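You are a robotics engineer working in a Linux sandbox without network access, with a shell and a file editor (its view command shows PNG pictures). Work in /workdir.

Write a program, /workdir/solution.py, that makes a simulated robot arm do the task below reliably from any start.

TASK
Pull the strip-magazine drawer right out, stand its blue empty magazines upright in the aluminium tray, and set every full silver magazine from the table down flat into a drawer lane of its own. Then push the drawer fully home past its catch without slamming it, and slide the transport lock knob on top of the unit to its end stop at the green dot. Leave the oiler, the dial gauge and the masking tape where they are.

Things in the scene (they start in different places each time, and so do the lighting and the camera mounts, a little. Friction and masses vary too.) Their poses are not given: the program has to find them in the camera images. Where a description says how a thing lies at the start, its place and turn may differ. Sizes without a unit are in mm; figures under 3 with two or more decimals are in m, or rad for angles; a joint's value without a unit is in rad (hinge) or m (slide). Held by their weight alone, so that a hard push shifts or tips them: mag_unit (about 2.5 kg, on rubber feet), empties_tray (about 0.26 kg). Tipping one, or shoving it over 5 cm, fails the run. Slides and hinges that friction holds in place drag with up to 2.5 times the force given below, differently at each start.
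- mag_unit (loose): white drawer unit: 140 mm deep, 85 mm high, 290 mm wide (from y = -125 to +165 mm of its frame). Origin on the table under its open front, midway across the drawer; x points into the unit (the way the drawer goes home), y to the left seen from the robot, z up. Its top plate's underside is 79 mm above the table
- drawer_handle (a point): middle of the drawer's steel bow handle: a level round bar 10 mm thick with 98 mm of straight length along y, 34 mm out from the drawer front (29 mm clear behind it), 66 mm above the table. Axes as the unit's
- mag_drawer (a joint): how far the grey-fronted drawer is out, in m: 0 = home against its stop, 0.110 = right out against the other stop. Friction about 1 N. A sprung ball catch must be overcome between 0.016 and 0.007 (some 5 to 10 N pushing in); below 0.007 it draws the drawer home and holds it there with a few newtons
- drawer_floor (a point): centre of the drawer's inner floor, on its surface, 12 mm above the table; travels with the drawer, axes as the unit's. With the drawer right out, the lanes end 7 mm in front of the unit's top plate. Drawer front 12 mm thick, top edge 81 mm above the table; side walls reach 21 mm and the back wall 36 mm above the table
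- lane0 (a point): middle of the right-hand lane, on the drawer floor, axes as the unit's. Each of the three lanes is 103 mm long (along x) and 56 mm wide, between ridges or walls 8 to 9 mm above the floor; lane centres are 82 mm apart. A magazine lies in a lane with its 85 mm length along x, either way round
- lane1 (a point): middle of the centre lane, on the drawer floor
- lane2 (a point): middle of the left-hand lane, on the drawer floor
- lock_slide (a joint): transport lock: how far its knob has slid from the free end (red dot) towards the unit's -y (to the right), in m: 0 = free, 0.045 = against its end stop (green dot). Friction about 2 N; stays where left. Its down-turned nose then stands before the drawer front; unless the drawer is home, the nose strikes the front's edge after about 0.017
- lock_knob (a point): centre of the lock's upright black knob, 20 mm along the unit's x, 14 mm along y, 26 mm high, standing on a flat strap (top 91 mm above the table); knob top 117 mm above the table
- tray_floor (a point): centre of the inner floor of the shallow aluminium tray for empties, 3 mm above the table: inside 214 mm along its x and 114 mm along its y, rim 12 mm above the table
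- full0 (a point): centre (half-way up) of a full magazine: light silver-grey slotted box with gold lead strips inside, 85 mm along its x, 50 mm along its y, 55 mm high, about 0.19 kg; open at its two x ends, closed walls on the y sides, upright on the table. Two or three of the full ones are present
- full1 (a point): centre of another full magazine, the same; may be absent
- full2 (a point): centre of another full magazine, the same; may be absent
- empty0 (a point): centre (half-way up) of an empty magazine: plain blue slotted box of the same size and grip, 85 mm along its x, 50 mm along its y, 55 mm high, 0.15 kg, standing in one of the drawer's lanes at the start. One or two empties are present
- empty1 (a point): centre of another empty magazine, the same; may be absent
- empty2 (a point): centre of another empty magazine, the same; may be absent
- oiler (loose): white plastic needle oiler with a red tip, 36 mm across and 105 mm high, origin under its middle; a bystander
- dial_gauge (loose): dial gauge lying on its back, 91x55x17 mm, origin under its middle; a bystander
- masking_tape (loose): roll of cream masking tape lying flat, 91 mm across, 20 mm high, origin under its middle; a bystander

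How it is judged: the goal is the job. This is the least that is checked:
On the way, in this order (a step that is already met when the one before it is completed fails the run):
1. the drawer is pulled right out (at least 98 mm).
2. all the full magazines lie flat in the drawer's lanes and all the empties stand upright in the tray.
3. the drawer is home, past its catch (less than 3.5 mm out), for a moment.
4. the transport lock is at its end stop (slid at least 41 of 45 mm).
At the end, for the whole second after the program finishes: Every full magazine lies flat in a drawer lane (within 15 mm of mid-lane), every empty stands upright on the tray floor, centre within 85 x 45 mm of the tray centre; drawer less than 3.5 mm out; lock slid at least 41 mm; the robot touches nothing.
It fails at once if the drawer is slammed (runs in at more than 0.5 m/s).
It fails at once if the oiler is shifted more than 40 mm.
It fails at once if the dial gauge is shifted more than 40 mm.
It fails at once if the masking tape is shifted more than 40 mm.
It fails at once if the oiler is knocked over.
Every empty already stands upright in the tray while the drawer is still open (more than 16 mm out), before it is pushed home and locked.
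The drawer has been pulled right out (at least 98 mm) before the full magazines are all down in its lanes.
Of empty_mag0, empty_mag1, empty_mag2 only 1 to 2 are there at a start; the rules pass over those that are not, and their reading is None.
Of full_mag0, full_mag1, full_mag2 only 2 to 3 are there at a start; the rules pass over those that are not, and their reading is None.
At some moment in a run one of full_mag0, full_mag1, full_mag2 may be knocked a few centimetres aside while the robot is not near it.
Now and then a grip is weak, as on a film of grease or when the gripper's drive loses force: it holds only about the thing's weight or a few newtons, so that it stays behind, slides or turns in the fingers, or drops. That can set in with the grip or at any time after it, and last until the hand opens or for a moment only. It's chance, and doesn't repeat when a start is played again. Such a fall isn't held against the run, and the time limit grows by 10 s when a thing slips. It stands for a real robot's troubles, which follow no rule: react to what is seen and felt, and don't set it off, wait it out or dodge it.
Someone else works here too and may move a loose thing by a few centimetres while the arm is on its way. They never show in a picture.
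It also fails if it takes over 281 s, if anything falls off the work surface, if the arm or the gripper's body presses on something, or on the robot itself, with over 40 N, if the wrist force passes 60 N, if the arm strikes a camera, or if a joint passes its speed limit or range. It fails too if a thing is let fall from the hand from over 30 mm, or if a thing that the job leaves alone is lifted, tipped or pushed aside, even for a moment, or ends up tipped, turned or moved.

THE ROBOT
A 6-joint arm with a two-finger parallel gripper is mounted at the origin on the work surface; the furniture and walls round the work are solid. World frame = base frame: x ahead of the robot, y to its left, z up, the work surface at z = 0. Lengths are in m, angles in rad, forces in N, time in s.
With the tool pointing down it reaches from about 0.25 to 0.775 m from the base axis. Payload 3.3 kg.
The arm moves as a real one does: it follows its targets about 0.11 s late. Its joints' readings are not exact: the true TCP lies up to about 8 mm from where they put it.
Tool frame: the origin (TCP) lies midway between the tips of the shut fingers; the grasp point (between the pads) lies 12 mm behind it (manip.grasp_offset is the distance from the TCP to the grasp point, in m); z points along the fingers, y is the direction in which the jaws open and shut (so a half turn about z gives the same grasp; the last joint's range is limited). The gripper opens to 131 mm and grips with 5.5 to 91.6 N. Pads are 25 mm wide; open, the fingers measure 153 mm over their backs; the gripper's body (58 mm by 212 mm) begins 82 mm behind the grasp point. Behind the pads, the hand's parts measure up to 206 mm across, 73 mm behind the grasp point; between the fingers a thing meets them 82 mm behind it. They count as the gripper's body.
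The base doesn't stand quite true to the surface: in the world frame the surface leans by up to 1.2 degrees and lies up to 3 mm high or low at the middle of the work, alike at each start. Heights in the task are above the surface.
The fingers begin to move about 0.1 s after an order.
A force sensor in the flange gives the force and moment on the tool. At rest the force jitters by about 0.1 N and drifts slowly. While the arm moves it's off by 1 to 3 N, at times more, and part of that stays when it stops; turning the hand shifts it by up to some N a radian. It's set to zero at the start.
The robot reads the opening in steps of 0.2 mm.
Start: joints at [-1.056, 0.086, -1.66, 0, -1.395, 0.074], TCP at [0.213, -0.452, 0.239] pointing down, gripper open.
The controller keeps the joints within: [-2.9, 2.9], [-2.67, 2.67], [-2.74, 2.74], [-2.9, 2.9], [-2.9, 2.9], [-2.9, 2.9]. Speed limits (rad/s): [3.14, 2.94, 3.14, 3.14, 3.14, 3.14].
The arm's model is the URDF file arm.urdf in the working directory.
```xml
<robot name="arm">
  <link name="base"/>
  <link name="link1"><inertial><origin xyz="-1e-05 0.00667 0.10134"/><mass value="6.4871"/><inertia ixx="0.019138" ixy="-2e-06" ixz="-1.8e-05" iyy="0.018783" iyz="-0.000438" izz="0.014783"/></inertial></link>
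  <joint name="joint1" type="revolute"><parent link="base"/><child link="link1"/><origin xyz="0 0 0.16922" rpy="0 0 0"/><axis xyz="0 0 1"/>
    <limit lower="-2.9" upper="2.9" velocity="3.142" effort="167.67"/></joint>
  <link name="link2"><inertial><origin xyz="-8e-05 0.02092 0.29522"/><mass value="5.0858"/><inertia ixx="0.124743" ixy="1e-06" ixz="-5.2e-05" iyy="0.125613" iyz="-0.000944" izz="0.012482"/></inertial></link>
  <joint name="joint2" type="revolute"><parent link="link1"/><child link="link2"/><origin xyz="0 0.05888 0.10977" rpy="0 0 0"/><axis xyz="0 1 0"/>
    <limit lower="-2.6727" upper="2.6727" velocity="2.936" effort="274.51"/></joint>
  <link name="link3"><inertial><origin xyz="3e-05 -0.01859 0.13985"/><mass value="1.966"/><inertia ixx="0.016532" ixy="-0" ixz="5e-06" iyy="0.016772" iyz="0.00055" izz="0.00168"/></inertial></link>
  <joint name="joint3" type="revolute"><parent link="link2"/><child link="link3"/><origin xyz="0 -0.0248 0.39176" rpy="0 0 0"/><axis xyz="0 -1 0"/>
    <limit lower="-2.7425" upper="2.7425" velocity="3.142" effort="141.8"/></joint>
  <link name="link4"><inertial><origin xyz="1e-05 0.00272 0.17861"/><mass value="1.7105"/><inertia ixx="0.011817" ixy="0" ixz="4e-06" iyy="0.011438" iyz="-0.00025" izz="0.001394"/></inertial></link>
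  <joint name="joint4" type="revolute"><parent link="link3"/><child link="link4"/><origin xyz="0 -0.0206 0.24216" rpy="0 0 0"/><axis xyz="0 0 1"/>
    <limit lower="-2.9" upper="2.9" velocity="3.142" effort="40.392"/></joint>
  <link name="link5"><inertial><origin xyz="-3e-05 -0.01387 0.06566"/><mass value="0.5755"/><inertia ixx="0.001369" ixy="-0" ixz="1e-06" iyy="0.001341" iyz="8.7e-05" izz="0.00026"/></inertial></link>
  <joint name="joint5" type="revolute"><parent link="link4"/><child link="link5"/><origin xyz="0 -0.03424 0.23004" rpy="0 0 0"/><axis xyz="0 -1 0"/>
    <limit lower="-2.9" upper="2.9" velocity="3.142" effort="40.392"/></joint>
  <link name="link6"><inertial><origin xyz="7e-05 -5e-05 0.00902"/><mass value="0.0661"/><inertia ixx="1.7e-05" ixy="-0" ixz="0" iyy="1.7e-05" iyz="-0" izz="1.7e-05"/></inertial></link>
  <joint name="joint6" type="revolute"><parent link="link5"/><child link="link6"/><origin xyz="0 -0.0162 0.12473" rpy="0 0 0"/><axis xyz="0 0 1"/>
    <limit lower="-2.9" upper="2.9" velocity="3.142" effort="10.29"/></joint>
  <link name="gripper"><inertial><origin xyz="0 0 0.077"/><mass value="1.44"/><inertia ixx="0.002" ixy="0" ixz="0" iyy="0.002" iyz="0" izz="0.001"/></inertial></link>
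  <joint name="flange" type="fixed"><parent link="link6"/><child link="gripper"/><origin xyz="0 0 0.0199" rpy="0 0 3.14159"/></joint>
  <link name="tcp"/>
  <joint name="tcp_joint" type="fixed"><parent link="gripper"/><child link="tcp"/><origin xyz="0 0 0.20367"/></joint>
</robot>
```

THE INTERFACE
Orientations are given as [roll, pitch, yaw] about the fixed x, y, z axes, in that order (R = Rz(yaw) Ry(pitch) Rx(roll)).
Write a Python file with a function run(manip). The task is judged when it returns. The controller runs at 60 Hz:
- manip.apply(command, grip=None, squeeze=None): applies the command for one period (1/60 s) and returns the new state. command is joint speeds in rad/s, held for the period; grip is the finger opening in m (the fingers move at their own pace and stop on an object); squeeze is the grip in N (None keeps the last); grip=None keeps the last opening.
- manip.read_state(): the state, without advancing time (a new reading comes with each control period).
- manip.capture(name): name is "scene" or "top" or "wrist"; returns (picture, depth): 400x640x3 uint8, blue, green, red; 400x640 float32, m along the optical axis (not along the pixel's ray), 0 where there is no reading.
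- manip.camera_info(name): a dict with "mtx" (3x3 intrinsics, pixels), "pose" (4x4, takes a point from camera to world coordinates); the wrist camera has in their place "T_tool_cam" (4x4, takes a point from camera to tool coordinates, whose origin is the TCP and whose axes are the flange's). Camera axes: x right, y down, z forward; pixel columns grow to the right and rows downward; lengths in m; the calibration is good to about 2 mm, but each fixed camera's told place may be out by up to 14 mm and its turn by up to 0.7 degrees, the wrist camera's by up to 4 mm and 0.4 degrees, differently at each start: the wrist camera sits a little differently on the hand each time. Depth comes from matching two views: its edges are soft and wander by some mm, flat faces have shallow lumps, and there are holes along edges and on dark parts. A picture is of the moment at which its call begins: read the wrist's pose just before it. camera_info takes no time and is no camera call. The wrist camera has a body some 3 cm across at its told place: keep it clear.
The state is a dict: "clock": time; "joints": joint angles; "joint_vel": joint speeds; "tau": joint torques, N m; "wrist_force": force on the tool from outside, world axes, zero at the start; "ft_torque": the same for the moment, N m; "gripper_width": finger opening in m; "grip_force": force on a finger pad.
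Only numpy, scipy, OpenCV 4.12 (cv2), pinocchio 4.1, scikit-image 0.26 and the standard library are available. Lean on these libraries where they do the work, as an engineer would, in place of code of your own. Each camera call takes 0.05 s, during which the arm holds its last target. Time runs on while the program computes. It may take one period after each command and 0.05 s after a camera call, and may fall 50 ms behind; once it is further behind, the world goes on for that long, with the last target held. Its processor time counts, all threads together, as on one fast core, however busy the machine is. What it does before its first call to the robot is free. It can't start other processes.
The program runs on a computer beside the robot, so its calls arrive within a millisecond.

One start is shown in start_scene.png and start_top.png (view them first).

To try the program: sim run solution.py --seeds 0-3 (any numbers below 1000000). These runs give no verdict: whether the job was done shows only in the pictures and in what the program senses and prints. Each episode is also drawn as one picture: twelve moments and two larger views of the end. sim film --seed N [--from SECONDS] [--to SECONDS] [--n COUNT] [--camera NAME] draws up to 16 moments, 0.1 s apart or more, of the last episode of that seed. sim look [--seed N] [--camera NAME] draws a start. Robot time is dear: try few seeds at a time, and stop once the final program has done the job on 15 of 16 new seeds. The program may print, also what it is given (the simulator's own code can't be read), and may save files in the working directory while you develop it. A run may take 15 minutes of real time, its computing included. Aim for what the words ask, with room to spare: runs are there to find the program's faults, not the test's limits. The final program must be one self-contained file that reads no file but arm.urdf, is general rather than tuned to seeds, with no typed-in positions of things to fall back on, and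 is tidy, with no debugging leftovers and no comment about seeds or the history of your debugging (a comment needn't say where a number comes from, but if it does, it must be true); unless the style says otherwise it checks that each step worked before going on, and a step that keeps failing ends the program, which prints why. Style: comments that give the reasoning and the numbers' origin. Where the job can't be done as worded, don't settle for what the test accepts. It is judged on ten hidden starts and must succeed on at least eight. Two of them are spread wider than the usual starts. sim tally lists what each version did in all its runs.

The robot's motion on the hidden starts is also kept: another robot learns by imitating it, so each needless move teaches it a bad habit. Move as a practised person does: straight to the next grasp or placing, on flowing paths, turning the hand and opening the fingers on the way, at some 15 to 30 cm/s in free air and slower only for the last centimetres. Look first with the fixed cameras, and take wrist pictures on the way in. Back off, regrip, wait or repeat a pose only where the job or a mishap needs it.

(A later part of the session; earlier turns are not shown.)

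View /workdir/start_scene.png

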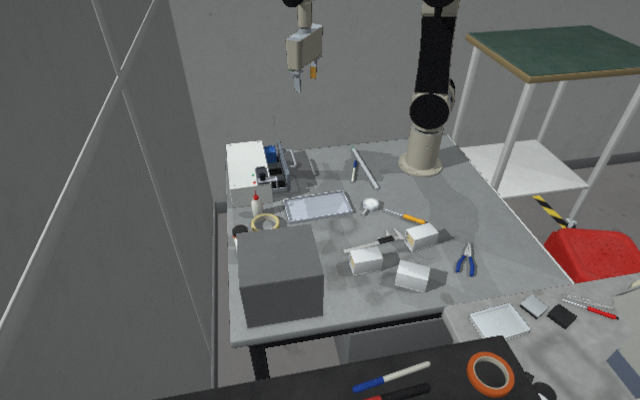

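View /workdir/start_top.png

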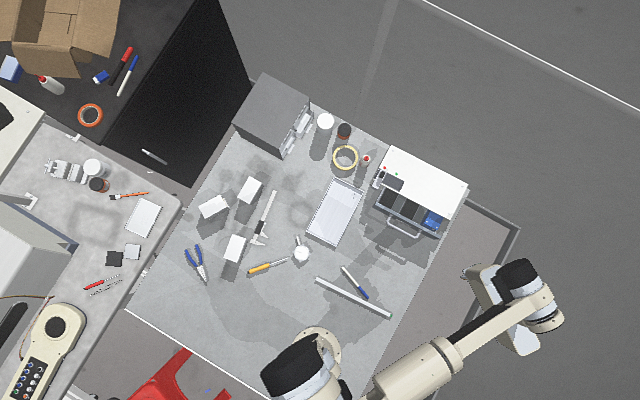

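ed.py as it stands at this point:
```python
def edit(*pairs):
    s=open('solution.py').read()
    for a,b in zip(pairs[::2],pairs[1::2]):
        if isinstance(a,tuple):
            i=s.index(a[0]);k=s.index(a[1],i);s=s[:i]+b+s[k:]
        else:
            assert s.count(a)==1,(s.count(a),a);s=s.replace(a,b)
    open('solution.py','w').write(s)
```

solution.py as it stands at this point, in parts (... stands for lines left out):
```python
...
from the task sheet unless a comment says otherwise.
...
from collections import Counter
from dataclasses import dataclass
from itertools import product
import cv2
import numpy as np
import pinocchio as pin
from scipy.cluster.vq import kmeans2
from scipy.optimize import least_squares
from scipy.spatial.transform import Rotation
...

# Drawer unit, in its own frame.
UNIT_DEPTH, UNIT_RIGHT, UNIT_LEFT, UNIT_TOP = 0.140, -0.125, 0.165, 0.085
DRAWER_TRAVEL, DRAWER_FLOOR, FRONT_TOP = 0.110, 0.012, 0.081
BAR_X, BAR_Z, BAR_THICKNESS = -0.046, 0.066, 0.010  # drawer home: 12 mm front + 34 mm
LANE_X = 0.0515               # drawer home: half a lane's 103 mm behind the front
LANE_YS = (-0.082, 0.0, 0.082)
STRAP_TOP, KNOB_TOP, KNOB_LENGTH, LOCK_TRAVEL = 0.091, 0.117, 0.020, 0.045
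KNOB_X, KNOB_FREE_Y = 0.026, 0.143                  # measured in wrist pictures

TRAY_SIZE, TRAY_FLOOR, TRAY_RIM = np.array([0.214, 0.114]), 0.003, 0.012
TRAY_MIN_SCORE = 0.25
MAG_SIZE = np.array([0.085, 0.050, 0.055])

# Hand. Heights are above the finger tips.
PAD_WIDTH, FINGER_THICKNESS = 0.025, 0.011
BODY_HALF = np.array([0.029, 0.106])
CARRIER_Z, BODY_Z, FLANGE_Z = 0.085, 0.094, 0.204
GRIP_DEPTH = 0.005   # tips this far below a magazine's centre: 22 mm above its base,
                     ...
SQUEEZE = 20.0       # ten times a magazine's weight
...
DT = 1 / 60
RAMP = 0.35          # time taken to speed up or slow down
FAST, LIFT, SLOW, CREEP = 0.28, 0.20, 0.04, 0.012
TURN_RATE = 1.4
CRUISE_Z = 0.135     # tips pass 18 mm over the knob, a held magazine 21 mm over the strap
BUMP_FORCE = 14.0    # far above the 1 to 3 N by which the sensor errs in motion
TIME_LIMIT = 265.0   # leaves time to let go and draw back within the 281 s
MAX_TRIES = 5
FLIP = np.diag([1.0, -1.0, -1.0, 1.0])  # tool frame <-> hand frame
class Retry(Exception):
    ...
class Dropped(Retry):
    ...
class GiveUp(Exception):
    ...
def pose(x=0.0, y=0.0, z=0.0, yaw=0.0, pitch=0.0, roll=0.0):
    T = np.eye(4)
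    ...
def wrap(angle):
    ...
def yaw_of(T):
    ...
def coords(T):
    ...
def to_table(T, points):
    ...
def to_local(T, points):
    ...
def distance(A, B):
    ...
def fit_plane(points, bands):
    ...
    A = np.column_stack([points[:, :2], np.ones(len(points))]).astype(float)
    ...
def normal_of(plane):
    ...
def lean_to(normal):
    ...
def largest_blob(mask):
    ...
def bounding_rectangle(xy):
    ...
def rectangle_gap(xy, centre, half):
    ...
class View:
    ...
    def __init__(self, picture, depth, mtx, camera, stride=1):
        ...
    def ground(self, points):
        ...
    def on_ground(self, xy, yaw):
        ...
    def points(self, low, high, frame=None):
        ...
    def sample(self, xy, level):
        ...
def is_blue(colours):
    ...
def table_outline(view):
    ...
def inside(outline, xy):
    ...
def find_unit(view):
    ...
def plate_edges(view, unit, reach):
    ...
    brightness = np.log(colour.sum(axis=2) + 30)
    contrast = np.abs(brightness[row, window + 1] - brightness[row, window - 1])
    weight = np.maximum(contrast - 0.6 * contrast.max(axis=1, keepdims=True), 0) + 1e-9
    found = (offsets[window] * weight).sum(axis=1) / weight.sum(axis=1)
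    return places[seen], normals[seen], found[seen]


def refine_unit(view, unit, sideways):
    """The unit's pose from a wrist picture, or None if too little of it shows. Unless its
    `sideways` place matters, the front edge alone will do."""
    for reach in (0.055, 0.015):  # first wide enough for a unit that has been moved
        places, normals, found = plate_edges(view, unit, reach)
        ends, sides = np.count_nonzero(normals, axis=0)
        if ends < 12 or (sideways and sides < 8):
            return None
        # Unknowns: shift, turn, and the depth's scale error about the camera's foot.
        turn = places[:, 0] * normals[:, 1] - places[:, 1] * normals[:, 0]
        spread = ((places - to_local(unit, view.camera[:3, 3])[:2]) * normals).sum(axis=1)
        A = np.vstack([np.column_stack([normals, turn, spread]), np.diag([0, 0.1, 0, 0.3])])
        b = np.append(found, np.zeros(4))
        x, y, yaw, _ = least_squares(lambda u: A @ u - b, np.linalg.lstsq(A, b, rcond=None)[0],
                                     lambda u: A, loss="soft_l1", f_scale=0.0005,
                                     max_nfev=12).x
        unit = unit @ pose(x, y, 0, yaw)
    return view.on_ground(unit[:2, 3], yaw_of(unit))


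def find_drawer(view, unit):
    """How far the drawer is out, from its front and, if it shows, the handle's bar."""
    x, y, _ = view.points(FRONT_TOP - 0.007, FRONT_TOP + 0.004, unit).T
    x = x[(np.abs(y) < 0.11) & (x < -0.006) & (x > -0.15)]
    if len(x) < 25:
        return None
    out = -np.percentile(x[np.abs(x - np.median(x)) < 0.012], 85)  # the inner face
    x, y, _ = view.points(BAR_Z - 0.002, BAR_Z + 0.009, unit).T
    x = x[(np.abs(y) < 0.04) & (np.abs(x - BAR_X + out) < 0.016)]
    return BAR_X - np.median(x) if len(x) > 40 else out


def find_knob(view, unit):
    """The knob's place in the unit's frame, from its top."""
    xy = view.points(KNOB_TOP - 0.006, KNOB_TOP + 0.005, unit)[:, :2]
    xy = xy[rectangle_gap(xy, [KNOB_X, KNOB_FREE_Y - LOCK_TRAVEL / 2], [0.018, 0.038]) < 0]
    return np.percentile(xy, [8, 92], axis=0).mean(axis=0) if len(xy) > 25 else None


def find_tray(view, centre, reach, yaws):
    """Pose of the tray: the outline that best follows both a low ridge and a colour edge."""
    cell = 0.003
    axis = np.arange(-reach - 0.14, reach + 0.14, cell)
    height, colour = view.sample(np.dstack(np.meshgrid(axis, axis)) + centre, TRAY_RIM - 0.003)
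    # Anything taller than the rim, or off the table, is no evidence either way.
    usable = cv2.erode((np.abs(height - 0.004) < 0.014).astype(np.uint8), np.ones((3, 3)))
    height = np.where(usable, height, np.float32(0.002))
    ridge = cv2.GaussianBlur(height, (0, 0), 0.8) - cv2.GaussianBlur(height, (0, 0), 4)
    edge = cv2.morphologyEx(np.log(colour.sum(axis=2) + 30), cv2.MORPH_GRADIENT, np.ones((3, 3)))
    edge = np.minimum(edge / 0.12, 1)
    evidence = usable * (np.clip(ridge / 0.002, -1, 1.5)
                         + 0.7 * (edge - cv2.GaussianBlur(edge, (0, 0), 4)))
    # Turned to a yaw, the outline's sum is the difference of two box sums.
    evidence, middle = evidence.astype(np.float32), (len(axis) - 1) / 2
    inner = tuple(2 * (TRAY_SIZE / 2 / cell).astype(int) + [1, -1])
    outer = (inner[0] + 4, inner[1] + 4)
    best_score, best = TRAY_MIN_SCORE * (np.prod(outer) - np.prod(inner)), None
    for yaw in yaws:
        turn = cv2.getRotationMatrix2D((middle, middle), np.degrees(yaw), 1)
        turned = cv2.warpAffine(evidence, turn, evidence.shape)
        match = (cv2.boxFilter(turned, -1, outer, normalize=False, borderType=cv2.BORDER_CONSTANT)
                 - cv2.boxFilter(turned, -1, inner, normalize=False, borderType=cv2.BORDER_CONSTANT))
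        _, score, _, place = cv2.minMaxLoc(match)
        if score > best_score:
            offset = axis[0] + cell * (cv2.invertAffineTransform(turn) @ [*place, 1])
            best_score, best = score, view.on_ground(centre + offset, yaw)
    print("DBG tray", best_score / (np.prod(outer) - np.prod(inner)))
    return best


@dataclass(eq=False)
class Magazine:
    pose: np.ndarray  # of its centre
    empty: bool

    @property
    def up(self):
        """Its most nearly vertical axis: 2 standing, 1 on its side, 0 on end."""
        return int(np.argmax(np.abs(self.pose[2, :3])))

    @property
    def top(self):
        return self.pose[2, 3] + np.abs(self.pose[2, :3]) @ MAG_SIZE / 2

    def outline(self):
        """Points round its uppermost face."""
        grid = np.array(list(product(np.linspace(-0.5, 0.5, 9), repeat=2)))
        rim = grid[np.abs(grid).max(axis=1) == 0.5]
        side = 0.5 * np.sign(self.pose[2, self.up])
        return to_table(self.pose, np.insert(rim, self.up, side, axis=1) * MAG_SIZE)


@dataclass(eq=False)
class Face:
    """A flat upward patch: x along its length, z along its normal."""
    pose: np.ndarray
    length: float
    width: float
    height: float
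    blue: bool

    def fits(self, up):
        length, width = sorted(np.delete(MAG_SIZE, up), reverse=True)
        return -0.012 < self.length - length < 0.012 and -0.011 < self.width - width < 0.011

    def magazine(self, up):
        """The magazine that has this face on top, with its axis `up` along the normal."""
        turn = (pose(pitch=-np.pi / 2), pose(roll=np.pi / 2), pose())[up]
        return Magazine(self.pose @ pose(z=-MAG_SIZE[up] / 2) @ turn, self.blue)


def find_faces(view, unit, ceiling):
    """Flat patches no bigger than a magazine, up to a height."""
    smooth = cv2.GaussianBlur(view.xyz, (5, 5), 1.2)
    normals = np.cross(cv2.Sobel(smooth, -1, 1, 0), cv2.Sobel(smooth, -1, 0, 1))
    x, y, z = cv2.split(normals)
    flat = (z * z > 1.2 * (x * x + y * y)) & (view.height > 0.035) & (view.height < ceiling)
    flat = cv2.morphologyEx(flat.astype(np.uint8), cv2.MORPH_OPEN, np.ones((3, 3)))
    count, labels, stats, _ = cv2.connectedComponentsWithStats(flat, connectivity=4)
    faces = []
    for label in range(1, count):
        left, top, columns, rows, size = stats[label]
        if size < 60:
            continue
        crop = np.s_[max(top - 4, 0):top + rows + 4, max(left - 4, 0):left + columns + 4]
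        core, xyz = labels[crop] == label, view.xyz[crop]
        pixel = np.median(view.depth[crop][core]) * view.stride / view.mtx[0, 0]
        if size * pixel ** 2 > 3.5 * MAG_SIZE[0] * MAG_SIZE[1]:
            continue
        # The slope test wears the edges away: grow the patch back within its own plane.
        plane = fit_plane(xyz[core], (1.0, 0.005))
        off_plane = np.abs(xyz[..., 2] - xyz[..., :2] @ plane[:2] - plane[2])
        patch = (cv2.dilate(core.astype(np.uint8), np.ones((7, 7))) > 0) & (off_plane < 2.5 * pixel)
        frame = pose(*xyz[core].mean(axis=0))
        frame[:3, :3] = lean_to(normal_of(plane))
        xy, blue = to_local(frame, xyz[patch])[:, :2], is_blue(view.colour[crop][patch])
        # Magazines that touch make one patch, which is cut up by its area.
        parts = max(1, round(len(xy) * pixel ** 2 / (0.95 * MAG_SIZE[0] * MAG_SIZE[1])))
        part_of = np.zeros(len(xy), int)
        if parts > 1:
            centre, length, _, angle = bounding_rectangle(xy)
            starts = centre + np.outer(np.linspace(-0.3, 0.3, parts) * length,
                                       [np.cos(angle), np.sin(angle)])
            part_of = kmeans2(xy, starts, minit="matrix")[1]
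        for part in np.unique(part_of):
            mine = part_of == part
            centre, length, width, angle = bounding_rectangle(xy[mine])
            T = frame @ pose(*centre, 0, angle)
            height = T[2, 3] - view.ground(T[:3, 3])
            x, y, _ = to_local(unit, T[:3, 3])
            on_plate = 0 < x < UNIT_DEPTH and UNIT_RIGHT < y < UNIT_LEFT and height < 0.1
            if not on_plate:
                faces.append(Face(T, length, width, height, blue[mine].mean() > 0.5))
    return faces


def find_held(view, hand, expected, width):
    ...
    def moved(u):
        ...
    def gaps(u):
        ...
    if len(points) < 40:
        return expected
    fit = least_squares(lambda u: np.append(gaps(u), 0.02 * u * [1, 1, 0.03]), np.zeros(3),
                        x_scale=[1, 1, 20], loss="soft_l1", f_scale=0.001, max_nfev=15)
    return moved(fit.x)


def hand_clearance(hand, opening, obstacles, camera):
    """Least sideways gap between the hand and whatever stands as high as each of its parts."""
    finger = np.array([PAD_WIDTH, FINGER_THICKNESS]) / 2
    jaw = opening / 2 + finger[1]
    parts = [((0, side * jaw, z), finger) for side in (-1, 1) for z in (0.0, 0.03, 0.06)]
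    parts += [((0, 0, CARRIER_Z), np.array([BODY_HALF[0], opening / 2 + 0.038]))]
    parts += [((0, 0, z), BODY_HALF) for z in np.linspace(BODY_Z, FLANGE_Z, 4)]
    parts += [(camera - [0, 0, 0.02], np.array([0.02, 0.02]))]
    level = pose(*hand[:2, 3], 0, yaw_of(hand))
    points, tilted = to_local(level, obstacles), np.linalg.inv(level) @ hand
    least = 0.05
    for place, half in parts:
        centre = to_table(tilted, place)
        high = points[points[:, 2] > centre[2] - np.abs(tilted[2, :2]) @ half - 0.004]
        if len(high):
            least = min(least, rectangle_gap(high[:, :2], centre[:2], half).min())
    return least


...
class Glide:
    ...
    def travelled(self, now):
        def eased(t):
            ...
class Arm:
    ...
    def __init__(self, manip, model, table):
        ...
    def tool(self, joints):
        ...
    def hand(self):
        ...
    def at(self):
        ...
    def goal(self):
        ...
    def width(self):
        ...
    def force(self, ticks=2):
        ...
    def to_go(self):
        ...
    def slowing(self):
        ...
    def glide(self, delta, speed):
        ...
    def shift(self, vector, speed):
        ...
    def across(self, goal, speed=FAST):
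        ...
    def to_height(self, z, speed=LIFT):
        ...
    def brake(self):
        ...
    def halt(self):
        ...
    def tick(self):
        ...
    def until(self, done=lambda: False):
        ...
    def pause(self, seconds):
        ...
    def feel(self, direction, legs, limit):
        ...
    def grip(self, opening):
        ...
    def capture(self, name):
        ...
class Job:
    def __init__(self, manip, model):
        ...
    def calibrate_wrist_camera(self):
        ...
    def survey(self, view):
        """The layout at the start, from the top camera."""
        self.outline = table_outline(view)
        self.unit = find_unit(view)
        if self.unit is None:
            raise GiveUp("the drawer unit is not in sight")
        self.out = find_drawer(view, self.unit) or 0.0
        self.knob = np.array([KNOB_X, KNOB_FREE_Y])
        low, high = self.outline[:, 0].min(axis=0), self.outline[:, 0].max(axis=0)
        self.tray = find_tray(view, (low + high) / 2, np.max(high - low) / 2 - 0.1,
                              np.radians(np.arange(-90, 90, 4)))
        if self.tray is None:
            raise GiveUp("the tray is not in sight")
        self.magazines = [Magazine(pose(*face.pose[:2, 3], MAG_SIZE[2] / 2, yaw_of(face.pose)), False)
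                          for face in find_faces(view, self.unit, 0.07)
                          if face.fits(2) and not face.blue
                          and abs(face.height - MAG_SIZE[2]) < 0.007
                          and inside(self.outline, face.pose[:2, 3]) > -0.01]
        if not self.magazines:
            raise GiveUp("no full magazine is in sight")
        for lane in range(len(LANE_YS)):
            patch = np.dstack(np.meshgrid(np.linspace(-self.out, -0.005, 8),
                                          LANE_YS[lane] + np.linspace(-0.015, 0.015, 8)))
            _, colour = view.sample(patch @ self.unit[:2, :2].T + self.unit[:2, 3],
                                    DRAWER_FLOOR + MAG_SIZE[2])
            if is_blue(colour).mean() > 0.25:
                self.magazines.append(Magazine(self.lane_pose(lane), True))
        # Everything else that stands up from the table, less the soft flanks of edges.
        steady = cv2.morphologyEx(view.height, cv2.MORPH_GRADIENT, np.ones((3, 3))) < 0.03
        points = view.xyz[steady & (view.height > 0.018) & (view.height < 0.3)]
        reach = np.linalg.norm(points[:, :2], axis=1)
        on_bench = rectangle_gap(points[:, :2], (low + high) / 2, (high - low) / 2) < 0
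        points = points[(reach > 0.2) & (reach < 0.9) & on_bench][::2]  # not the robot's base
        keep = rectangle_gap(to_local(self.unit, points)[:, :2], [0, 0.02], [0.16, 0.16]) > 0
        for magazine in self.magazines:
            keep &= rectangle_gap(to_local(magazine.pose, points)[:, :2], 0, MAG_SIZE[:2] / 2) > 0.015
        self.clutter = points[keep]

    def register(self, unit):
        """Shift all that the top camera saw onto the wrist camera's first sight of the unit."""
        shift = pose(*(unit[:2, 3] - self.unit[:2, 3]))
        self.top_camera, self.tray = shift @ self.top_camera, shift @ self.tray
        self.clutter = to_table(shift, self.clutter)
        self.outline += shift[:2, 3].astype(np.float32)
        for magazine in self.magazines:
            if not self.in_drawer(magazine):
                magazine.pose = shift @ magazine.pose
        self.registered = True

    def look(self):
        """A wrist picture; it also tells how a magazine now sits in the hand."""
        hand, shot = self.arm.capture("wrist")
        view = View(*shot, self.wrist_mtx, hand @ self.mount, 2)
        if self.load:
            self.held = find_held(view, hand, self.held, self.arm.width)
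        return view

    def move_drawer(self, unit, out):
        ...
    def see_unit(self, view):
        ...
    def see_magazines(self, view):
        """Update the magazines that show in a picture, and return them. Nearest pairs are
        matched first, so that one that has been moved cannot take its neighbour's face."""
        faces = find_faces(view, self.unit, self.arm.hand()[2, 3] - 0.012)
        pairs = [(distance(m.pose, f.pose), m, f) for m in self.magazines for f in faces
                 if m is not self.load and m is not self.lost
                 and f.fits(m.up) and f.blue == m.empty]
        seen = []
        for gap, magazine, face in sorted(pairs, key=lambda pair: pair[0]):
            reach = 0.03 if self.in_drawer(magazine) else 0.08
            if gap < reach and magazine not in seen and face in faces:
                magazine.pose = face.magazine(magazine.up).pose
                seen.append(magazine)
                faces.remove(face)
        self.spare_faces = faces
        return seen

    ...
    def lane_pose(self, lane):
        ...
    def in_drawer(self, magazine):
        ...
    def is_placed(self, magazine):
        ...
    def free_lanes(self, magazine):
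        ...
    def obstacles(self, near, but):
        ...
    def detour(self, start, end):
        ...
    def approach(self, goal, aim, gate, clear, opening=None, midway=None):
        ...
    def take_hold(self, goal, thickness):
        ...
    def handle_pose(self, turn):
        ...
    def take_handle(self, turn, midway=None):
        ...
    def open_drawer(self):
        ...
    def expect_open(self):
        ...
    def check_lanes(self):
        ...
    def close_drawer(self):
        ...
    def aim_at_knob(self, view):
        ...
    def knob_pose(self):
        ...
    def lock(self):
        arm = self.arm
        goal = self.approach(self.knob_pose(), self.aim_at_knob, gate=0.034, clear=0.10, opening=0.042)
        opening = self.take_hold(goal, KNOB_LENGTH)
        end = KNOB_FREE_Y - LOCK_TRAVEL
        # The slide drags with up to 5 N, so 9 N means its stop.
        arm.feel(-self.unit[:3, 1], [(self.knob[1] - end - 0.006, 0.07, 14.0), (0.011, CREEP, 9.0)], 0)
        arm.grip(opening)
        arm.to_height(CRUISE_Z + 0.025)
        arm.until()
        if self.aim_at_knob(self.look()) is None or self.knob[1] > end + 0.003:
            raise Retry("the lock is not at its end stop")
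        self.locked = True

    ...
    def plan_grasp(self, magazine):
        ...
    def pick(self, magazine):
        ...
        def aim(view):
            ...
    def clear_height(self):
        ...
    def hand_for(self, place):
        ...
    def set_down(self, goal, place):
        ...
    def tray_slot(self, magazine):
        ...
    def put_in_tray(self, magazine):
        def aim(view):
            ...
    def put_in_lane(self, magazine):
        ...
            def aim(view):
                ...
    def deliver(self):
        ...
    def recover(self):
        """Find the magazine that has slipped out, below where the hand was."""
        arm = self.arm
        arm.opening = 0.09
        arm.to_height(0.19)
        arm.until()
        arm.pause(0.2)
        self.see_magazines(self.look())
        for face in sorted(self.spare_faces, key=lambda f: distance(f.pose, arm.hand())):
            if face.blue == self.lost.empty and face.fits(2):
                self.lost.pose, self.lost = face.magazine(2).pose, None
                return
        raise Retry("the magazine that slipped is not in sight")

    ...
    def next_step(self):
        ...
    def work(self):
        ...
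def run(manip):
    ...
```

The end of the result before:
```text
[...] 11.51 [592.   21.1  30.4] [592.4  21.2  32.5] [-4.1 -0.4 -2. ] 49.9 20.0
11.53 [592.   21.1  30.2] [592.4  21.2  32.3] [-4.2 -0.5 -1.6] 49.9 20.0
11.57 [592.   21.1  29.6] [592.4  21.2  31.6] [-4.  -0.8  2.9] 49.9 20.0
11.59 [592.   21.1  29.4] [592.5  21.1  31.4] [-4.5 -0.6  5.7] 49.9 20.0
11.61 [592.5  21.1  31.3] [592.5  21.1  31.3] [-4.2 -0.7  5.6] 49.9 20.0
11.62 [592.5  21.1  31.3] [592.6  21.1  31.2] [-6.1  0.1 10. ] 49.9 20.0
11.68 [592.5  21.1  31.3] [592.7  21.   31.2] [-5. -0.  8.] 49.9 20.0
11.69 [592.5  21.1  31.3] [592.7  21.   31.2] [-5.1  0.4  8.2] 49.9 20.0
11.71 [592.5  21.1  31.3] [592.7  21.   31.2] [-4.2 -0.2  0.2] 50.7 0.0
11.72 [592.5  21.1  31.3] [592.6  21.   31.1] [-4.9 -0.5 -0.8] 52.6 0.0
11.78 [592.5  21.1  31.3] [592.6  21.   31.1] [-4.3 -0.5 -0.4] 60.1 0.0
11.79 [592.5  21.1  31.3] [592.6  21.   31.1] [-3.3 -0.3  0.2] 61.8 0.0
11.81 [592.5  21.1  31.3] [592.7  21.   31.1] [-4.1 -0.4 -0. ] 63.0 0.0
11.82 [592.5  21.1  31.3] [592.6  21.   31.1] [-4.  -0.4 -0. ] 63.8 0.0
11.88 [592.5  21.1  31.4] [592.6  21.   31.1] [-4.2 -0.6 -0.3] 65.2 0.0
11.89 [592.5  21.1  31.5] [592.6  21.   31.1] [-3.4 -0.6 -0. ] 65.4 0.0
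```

```bash
cd /workdir; cat > e2.py <<'E'
from ed import edit
edit(
("KNOB_X, KNOB_FREE_Y =","\nTRAY_SIZE"),'''# Measured in wrist pictures: the knob's track, and the 10 mm dots that mark its ends.
KNOB_X, DOT_X, RED_DOT_Y, GREEN_DOT_Y, DOT_AREA = 0.026, 0.056, 0.148, 0.103, 78e-6
''',
"KNOB_LENGTH, LOCK_TRAVEL = 0.091, 0.117, 0.020, 0.045","KNOB_LENGTH = 0.091, 0.117, 0.020",
"KNOB_FREE_Y - LOCK_TRAVEL / 2","(RED_DOT_Y + GREEN_DOT_Y) / 2",
"np.array([KNOB_X, KNOB_FREE_Y])","np.array([KNOB_X, RED_DOT_Y])",
"        end = KNOB_FREE_Y - LOCK_TRAVEL\n","",
"self.knob[1] - end - 0.006","self.knob[1] - GREEN_DOT_Y - 0.005",
"self.knob[1] > end + 0.003","self.knob[1] > GREEN_DOT_Y + 0.0035",
("def refine_unit","def find_drawer"),'''def plate_dots(view, unit):
    """The lock's two dots, in the form plate_edges uses. Each counts as eight edge points
    each way: from over the left lane they are all that tells the unit's sideways place."""
    cell = 0.001
    grid = np.dstack(np.meshgrid(np.arange(0.005, 0.105, cell), np.arange(0.05, 0.2, cell)))
    height, colour = view.sample(grid @ unit[:2, :2].T + unit[:2, 3], UNIT_TOP)
    on, green, red = np.abs(height - UNIT_TOP) < 0.006, colour[..., 1], colour[..., 2]
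    rows = []
    for y, dot in ((RED_DOT_Y, red > 1.7 * green + 5), (GREEN_DOT_Y, green > 1.5 * red + 3)):
        dot = largest_blob(dot & on)
        if 0.8 < dot.sum() * cell ** 2 / DOT_AREA < 1.3:  # whole, neither cut off nor hidden
            dx, dy = grid[dot].mean(axis=0) - [DOT_X, y]
            rows += 8 * [(DOT_X, y, 1, 0, dx), (DOT_X, y, 0, 1, dy)]
    rows = np.reshape(rows, (-1, 5))
    return rows[:, :2], rows[:, 2:4], rows[:, 4]


def refine_unit(view, unit, sideways):
    """The unit's pose from a wrist picture, or None if too little of it shows. Unless its
    `sideways` place matters, the front edge alone will do."""
    for reach in (0.055, 0.015):  # first wide enough for a unit that has been moved
        places, normals, found = map(np.concatenate, zip(plate_edges(view, unit, reach),
                                                         plate_dots(view, unit)))
        ends, sides = np.count_nonzero(normals, axis=0)
        if ends < 20 or (sideways and sides < 8):
            return None
        # Unknowns: shift, turn, and the depth's scale error about the camera's foot. The
        # last rows keep the sideways shift and the scale small where nothing tells them.
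        turn = places[:, 0] * normals[:, 1] - places[:, 1] * normals[:, 0]
        spread = ((places - to_local(unit, view.camera[:3, 3])[:2]) * normals).sum(axis=1)
        A = np.vstack([np.column_stack([normals, turn, spread]), np.diag([0, 0.1, 0, 0.3])])
        b = np.append(found, np.zeros(4))
        x, y, yaw, _ = least_squares(lambda u: A @ u - b, np.linalg.lstsq(A, b, rcond=None)[0],
                                     lambda u: A, loss="soft_l1", f_scale=0.0005,
                                     max_nfev=12).x
        unit = unit @ pose(x, y, 0, yaw)
    return view.on_ground(unit[:2, 3], yaw_of(unit))


''',
"        _, score, _, place = cv2.minMaxLoc(match)\n","        _, score, _, place = cv2.minMaxLoc(match, within_reach)\n",
"    best_score, best = TRAY","    within_reach = (np.hypot(*np.meshgrid(axis, axis)) < reach).astype(np.uint8)\n    best_score, best = TRAY",
'    print("DBG tray", best_score / (np.prod(outer) - np.prod(inner)))\n',"",
"np.max(high - low) / 2 - 0.1,","np.max(high - low) / 2 - 0.05,",
("@dataclass(eq=False)\nclass Face","def find_faces"),'''@dataclass(eq=False)
class Face:
    """A flat upward patch, with z along its normal."""
    pose: np.ndarray
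    size: np.ndarray   # along its x and y
    falls: np.ndarray  # [axis, low or high side]: a real edge, not one that a finger hides
    blue: bool

    def magazine(self, up):
        """The magazine with this face on top and its axis `up` along the normal, or None if
        the size is wrong. A face that is partly hidden is measured from its real edges."""
        full = np.sort(np.delete(MAG_SIZE, up))[::-1]
        fits = []
        for yaw, size in ((0.0, full), (np.pi / 2, full[::-1])):
            missing, whole = size - self.size, self.falls.all(axis=1)
            may_miss = np.where(whole | ~self.falls.any(axis=1), 0.012, 0.5 * size)
            if np.all((missing > -0.010) & (missing < may_miss)) and np.min(missing) < 0.012:
                shift = (self.falls[:, 0].astype(int) - self.falls[:, 1]) * missing / 2
                fits.append((np.abs(missing) @ np.where(whole, 1, 0.2), pose(*shift, 0, yaw)))
        if not fits:
            return None
        turn = (pose(pitch=-np.pi / 2), pose(roll=np.pi / 2), pose())[up]
        centre = min(fits, key=lambda fit: fit[0])[1] @ pose(z=-MAG_SIZE[up] / 2)
        return Magazine(self.pose @ centre @ turn, self.blue)


def falling_sides(view, frame, size):
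    """Which sides of a rectangle have lower ground just beyond them."""
    run = np.linspace(-0.4, 0.4, 9)
    beyond = np.array([[np.insert([along * size[1 - axis], 0], axis, side * (size[axis] / 2 + 0.007))
                        for along in run] for axis in (0, 1) for side in (-1, 1)])
    beyond = to_table(frame, beyond)
    level = beyond[..., 2] - view.ground(beyond)
    height, _ = view.sample(beyond[..., :2], level)
    return ((height < level - 0.004).mean(axis=1) > 0.3).reshape(2, 2)


''',
("            height = T[2, 3] - view.ground(T[:3, 3])","def hand_clearance"),'''            x, y, z = to_local(unit, T[:3, 3])
            if not (0 < x < UNIT_DEPTH and UNIT_RIGHT < y < UNIT_LEFT and z < 0.1):  # the plate
                size = np.array([length, width])
                faces.append(Face(T, size, falling_sides(view, T, size), blue[mine].mean() > 0.5))
    return faces


def find_held(view, hand):
    """Pose in the hand of an upright magazine, or None if its top does not show. The pads
    leave it free only to slide and turn in the hand's xz plane, where its top is a line."""
    x, y, z = to_local(hand, view.xyz[view.depth < 0.23]).T
    profile = np.column_stack([x, z])[(np.abs(y) < 0.015) & (z < 0.07) & (z > -0.03)]
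    top = profile[profile[:, 0] < 0.015]
    if len(top) < 100:
        return None
    for _ in range(2):
        dx, dz, *start = cv2.fitLine(top.astype(np.float32), cv2.DIST_HUBER, 0.001, 1e-4, 1e-3).ravel()
        along = np.sign(dx) * np.array([dx, dz])
        top = profile[np.abs((profile - start) @ [-along[1], along[0]]) < 0.002]
    if len(top) < 200:
        return None
    # Soft depth wears about 1 mm off the front edge.
    front = start + along * (np.percentile((top - start) @ along, 99.5) + 0.001)
    return (pose(front[0], 0, front[1], pitch=-np.arctan2(along[1], along[0]))
            @ pose(-MAG_SIZE[0] / 2, 0, -MAG_SIZE[2] / 2))


''',
"            self.held = find_held(view, hand, self.held, self.arm.width)","            held = find_held(view, hand)\n            self.held = self.held if held is None else held",
("        self.magazines = [Magazine(pose(*face","        if not self.magazines"),"        self.magazines = [m for m in self.standing_magazines(view) if not m.empty]\n",
"    def register(self, unit):",'''    def standing_magazines(self, view):
        """The magazines that the top camera shows upright on the table or in the tray."""
        found = [face.magazine(2) for face in find_faces(view, self.unit, 0.07) if face.size[0] > 0.07]
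        return [Magazine(pose(*m.pose[:3, 3], yaw_of(m.pose)), m.empty) for m in found
                if m and abs(m.top - MAG_SIZE[2] - 0.003) < 0.009 and not self.in_drawer(m)
                and inside(self.outline, m.pose[:2, 3]) > -0.01]

    def register(self, unit):''',
("        pairs = [(distance(m.pose, f.pose)","        self.spare_faces = faces"),'''        pairs = [(m, face, face.magazine(m.up)) for m in self.magazines for face in faces
                 if m is not self.load and m is not self.lost and face.blue == m.empty]
        pairs = [(distance(m.pose, found.pose), m, face, found) for m, face, found in pairs if found]
        seen = []
        for gap, magazine, face, found in sorted(pairs, key=lambda pair: pair[0]):
            reach = 0.03 if self.in_drawer(magazine) else 0.08
            if gap < reach and magazine not in seen and face in faces:
                magazine.pose = found.pose
                seen.append(magazine)
                faces.remove(face)
''',
"face.blue == self.lost.empty and face.fits(2)","face.blue == self.lost.empty and face.magazine(2)",
)
E
python3 e2.py; cat > replay.py <<'E'
import numpy as np, pickle, cv2, solution as S, sys, time
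np.set_printoptions(precision=1,suppress=True,linewidth=170)
model=S.pin.buildModelFromUrdf('arm.urdf');data=model.createData()
def load(n):
    d=pickle.load(open(f'data/{n}.pkl','rb'))
    def view(i):
        st,shot=d['shots'][i][1:]
        S.pin.framesForwardKinematics(model,data,st['joints']);h=np.linalg.inv(d['table'])@data.oMf[model.getFrameId('tcp')].homogeneous@S.FLIP
        return S.View(*shot,d['info']['wrist']['mtx'],h@d['mount'],2),h
    return d,view
def c(T): return None if T is None else S.coords(T)*1000
E
cat > t2.py <<'E'
from replay import *
d,view=load('r2266787');u0=S.pose(.462,-.28,0.006,-.527)
for i in range(3,16):
    v,h=view(i);t=time.time();print(i,'unit',c(S.refine_unit(v,u0,True)),'held',c(S.find_held(v,h)))
    for f in S.find_faces(v,u0,h[2,3]-.012):
        m=f.magazine(2)
        if m: print('     ',c(m.pose),f.size*1000,f.falls.ravel().astype(int),f.blue)
    print('   ',round(time.time()-t,3))
E
python3 t2.py;  sed -i '/^d=pickle.load(open(.data.ex/,$d' off1.py; python3 off1.py | cut -c1-70
```

```text
3 unit [ 463.4 -278.2    7.4 -526.5    0.     0. ] held None
    0.048
4 unit [ 462.9 -278.5    6.9 -528.4    0.     0. ] held None
    0.027
5 unit [ 461.4 -279.5    6.6 -532.     0.     0. ] held None
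      [  364.6  -318.6    45.1 -3653.2     9.7    -5.6] [86.7 53.4] [1 0 1 1] True
      [  407.   -247.9    45.5 -3670.4    11.7    -4.4] [88.4 52.4] [1 0 1 1] True
    0.034
6 unit [ 462.  -280.7    5.9 -523.3    0.     0. ] held None
      [  405.5  -249.3    45.6 -3667.3    12.9    -3.1] [87.7 52.5] [1 0 1 1] True
      [  363.9  -319.3    45.2 -3677.1     5.4    -7.9] [74.  50.4] [1 0 1 1] True
    0.031
7 unit [ 464.7 -282.6    4.4 -518.3    0.     0. ] held [1.4 0.  5.  0.  9.3 0. ]
    0.035
8 unit None held [ 1.3  0.   5.   0.  10.1  0. ]
    0.022
9 unit None held None
      [ 596.8   20.5   34.4 2646.7    1.6   -3.7] [85.2 52.4] [1 1 1 1] True
    0.018
10 unit None held None
      [ 631.7  289.7   31.5 2588.8    1.7   -3. ] [85.8 49.9] [1 0 1 1] False
    0.016
11 unit None held [ 63.9   0.  -37.4   0.   -2.9  -0. ]
      [ 631.7  288.5   31.5 2573.6    0.7   -2.2] [74.7 49.8] [1 0 1 1] False
    0.018
12 unit None held [ 65.5   0.  -44.3   0.    0.8   0. ]
      [ 631.1  288.9   31.4 2574.     0.5   -3.2] [80.1 50.7] [1 0 1 1] False
    0.017
13 unit [ 462.5 -281.3    5.4 -529.6    0.     0. ] held [-1.4  0.   5.   0.   2.6  0. ]
      [ 592.6   24.3   37.7 2649.2    2.1   -4. ] [84.9 52.6] [1 1 1 1] True
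    0.039
14 unit [ 462.3 -281.2    4.5 -520.9    0.     0. ] held [-1.3  0.   5.   0.   1.6  0. ]
      [ 591.1   23.3   38.  2636.     1.9   -4.3] [85.5 42.6] [1 1 0 1] True
      [  363.8  -320.5    44.5 -3671.      5.3    -5.2] [86.8 53.1] [1 0 1 1] True
    0.036
15 unit [ 462.3 -281.2    4.5 -520.7    0.     0. ] held [-1.2  0.   5.   0.  -0.1 -0. ]
      [ 590.3   23.    38.  2606.2    2.5   -1.9] [85.1 39.9] [1 1 0 1] True
      [  363.8  -319.9    44.5 -3665.8     6.1    -4. ] [86.2 57.4] [1 0 1 1] True
    0.036
0 0.29 [ 0.454  -0.2765  0.0003 -0.5488] 0.0444 [ 0.5507  0.048   0.00
     False [ 0.641   0.2874  0.029   2.5506 -0.      0.    ] 0.02 [ 0.
     False [ 0.5357  0.3351  0.028   2.739  -0.      0.    ] 0.07 [ 0.
     False [ 0.4051  0.3297  0.0275  2.1362 -0.      0.    ] 0.23 [ 0.
     True [ 0.4172 -0.3501  0.0398 -0.5488  0.      0.    ] 4.96 [ 0. 
     True [ 0.46   -0.2801  0.0398 -0.5488  0.      0.    ] 4.16 [ 0. 
1 0.23 [ 0.4784 -0.2606  0.0001 -0.4253] 0.0563 [ 0.5147  0.0337 -0.  
     False [ 0.5997  0.204   0.0287  2.8723 -0.      0.    ] 0.08 [ 0.
     False [ 0.4598  0.3294  0.0276  2.0669 -0.      0.    ] 0.32 [ 0.
     True [ 0.4403 -0.3333  0.0396 -0.4253  0.      0.    ] 0.75 [-0.0
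2 0.39 [ 0.4824 -0.2697  0.0001 -0.4897] 0.0592 [ 0.5258  0.0229  0.  
     False [ 0.6277  0.2069  0.0288  2.2481 -0.      0.    ] 0.2 [ 0. 
     False [ 0.5229  0.2719  0.0276  2.4203 -0.      0.    ] 0.12 [ 0.
     False [ 0.4688  0.4343  0.0293  2.4992 -0.      0.    ] 0.08 [ 0.
     True [ 0.5142 -0.1938  0.0396 -0.4897  0.      0.    ] 0.45 [-0.0
3 0.3 [ 0.5254 -0.2813  0.0001 -0.4512] 0.0529 [ 0.555   0.0079 -0.000
     False [ 0.57    0.3002  0.0281  2.2571 -0.      0.    ] 0.22 [ 0.
     False [ 0.4147  0.3353  0.0275  2.5535 -0.      0.    ] 0.07 [ 0.
     True [ 0.5242 -0.2807  0.0396 -0.4512  0.      0.    ] 2.09 [-0.0
     True [ 0.5599 -0.2069  0.0396 -0.4512  0.      0.    ] 2.09 [-0.0
4 0.29 [ 0.4835 -0.3315  0.0001 -0.4482] 0.064 [ 0.497   0.0031  0.000
     False [ 0.4991  0.3132  0.0274  2.8633 -0.      0.    ] 0.08 [ 0.
     False [ 0.46    0.421   0.0277  2.8135 -0.      0.    ] 0.06 [ 0.
     False [ 0.4121  0.3034  0.0282  2.8415 -0.      0.    ] 0.07 [ 0.
     True [ 0.4367 -0.4     0.0396 -0.4482  0.      0.    ] 0.45 [-0.0
     True [ 0.4723 -0.3261  0.0396 -0.4482  0.      0.    ] 0.45 [-0.0
5 0.2 [ 0.4506 -0.3349  0.0003 -0.4762] 0.0556 [ 0.4705 -0.0468  0.000
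     False [ 0.6011  0.2367  0.0284  2.8375 -0.      0.    ] 0.09 [ 0.
     False [ 0.3369  0.3374  0.0292  3.0306 -0.      0.    ] 0.18 [ 0.
     True [ 0.4093 -0.4059  0.0398 -0.4762  0.      0.    ] 1.01 [-0.0
     True [ 0.4845 -0.2602  0.0398 -0.4762  0.      0.    ] 1.01 [-0.0
6 0.26 [ 0.4715 -0.2801  0.0007 -0.5002] 0.063 [ 0.4935  0.0244 -0.000
     False [ 0.5348  0.257   0.0274  2.8021 -0.      0.    ] 0.08 [ 0.
     False [ 0.5064  0.3741  0.0264  2.4474 -0.      0.    ] 0.1 [ 0. 
     False [ 0.3931  0.3626  0.0283  2.5113 -0.      0.    ] 0.07 [ 0.
     True [ 0.4221 -0.3465  0.0402 -0.5002  0.      0.    ] 0.45 [-0.0
     True [ 0.4614 -0.2746  0.0402 -0.5002  0.      0.    ] 0.45 [-0.0
7 0.24 [ 0.4335 -0.3124 -0.     -0.546 ] 0.0521 [ 0.5161 -0.     -0.00
     False [ 0.5405  0.2584  0.0282  2.2521 -0.      0.    ] 0.17 [ 0.
     False [ 0.408   0.4012  0.0281  2.7435 -0.      0.    ] 0.07 [ 0.
     True [ 0.433  -0.3121  0.0395 -0.546   0.      0.    ] 2.42 [-0.0
     True [ 0.4756 -0.242   0.0395 -0.546   0.      0.    ] 2.42 [-0.0
```

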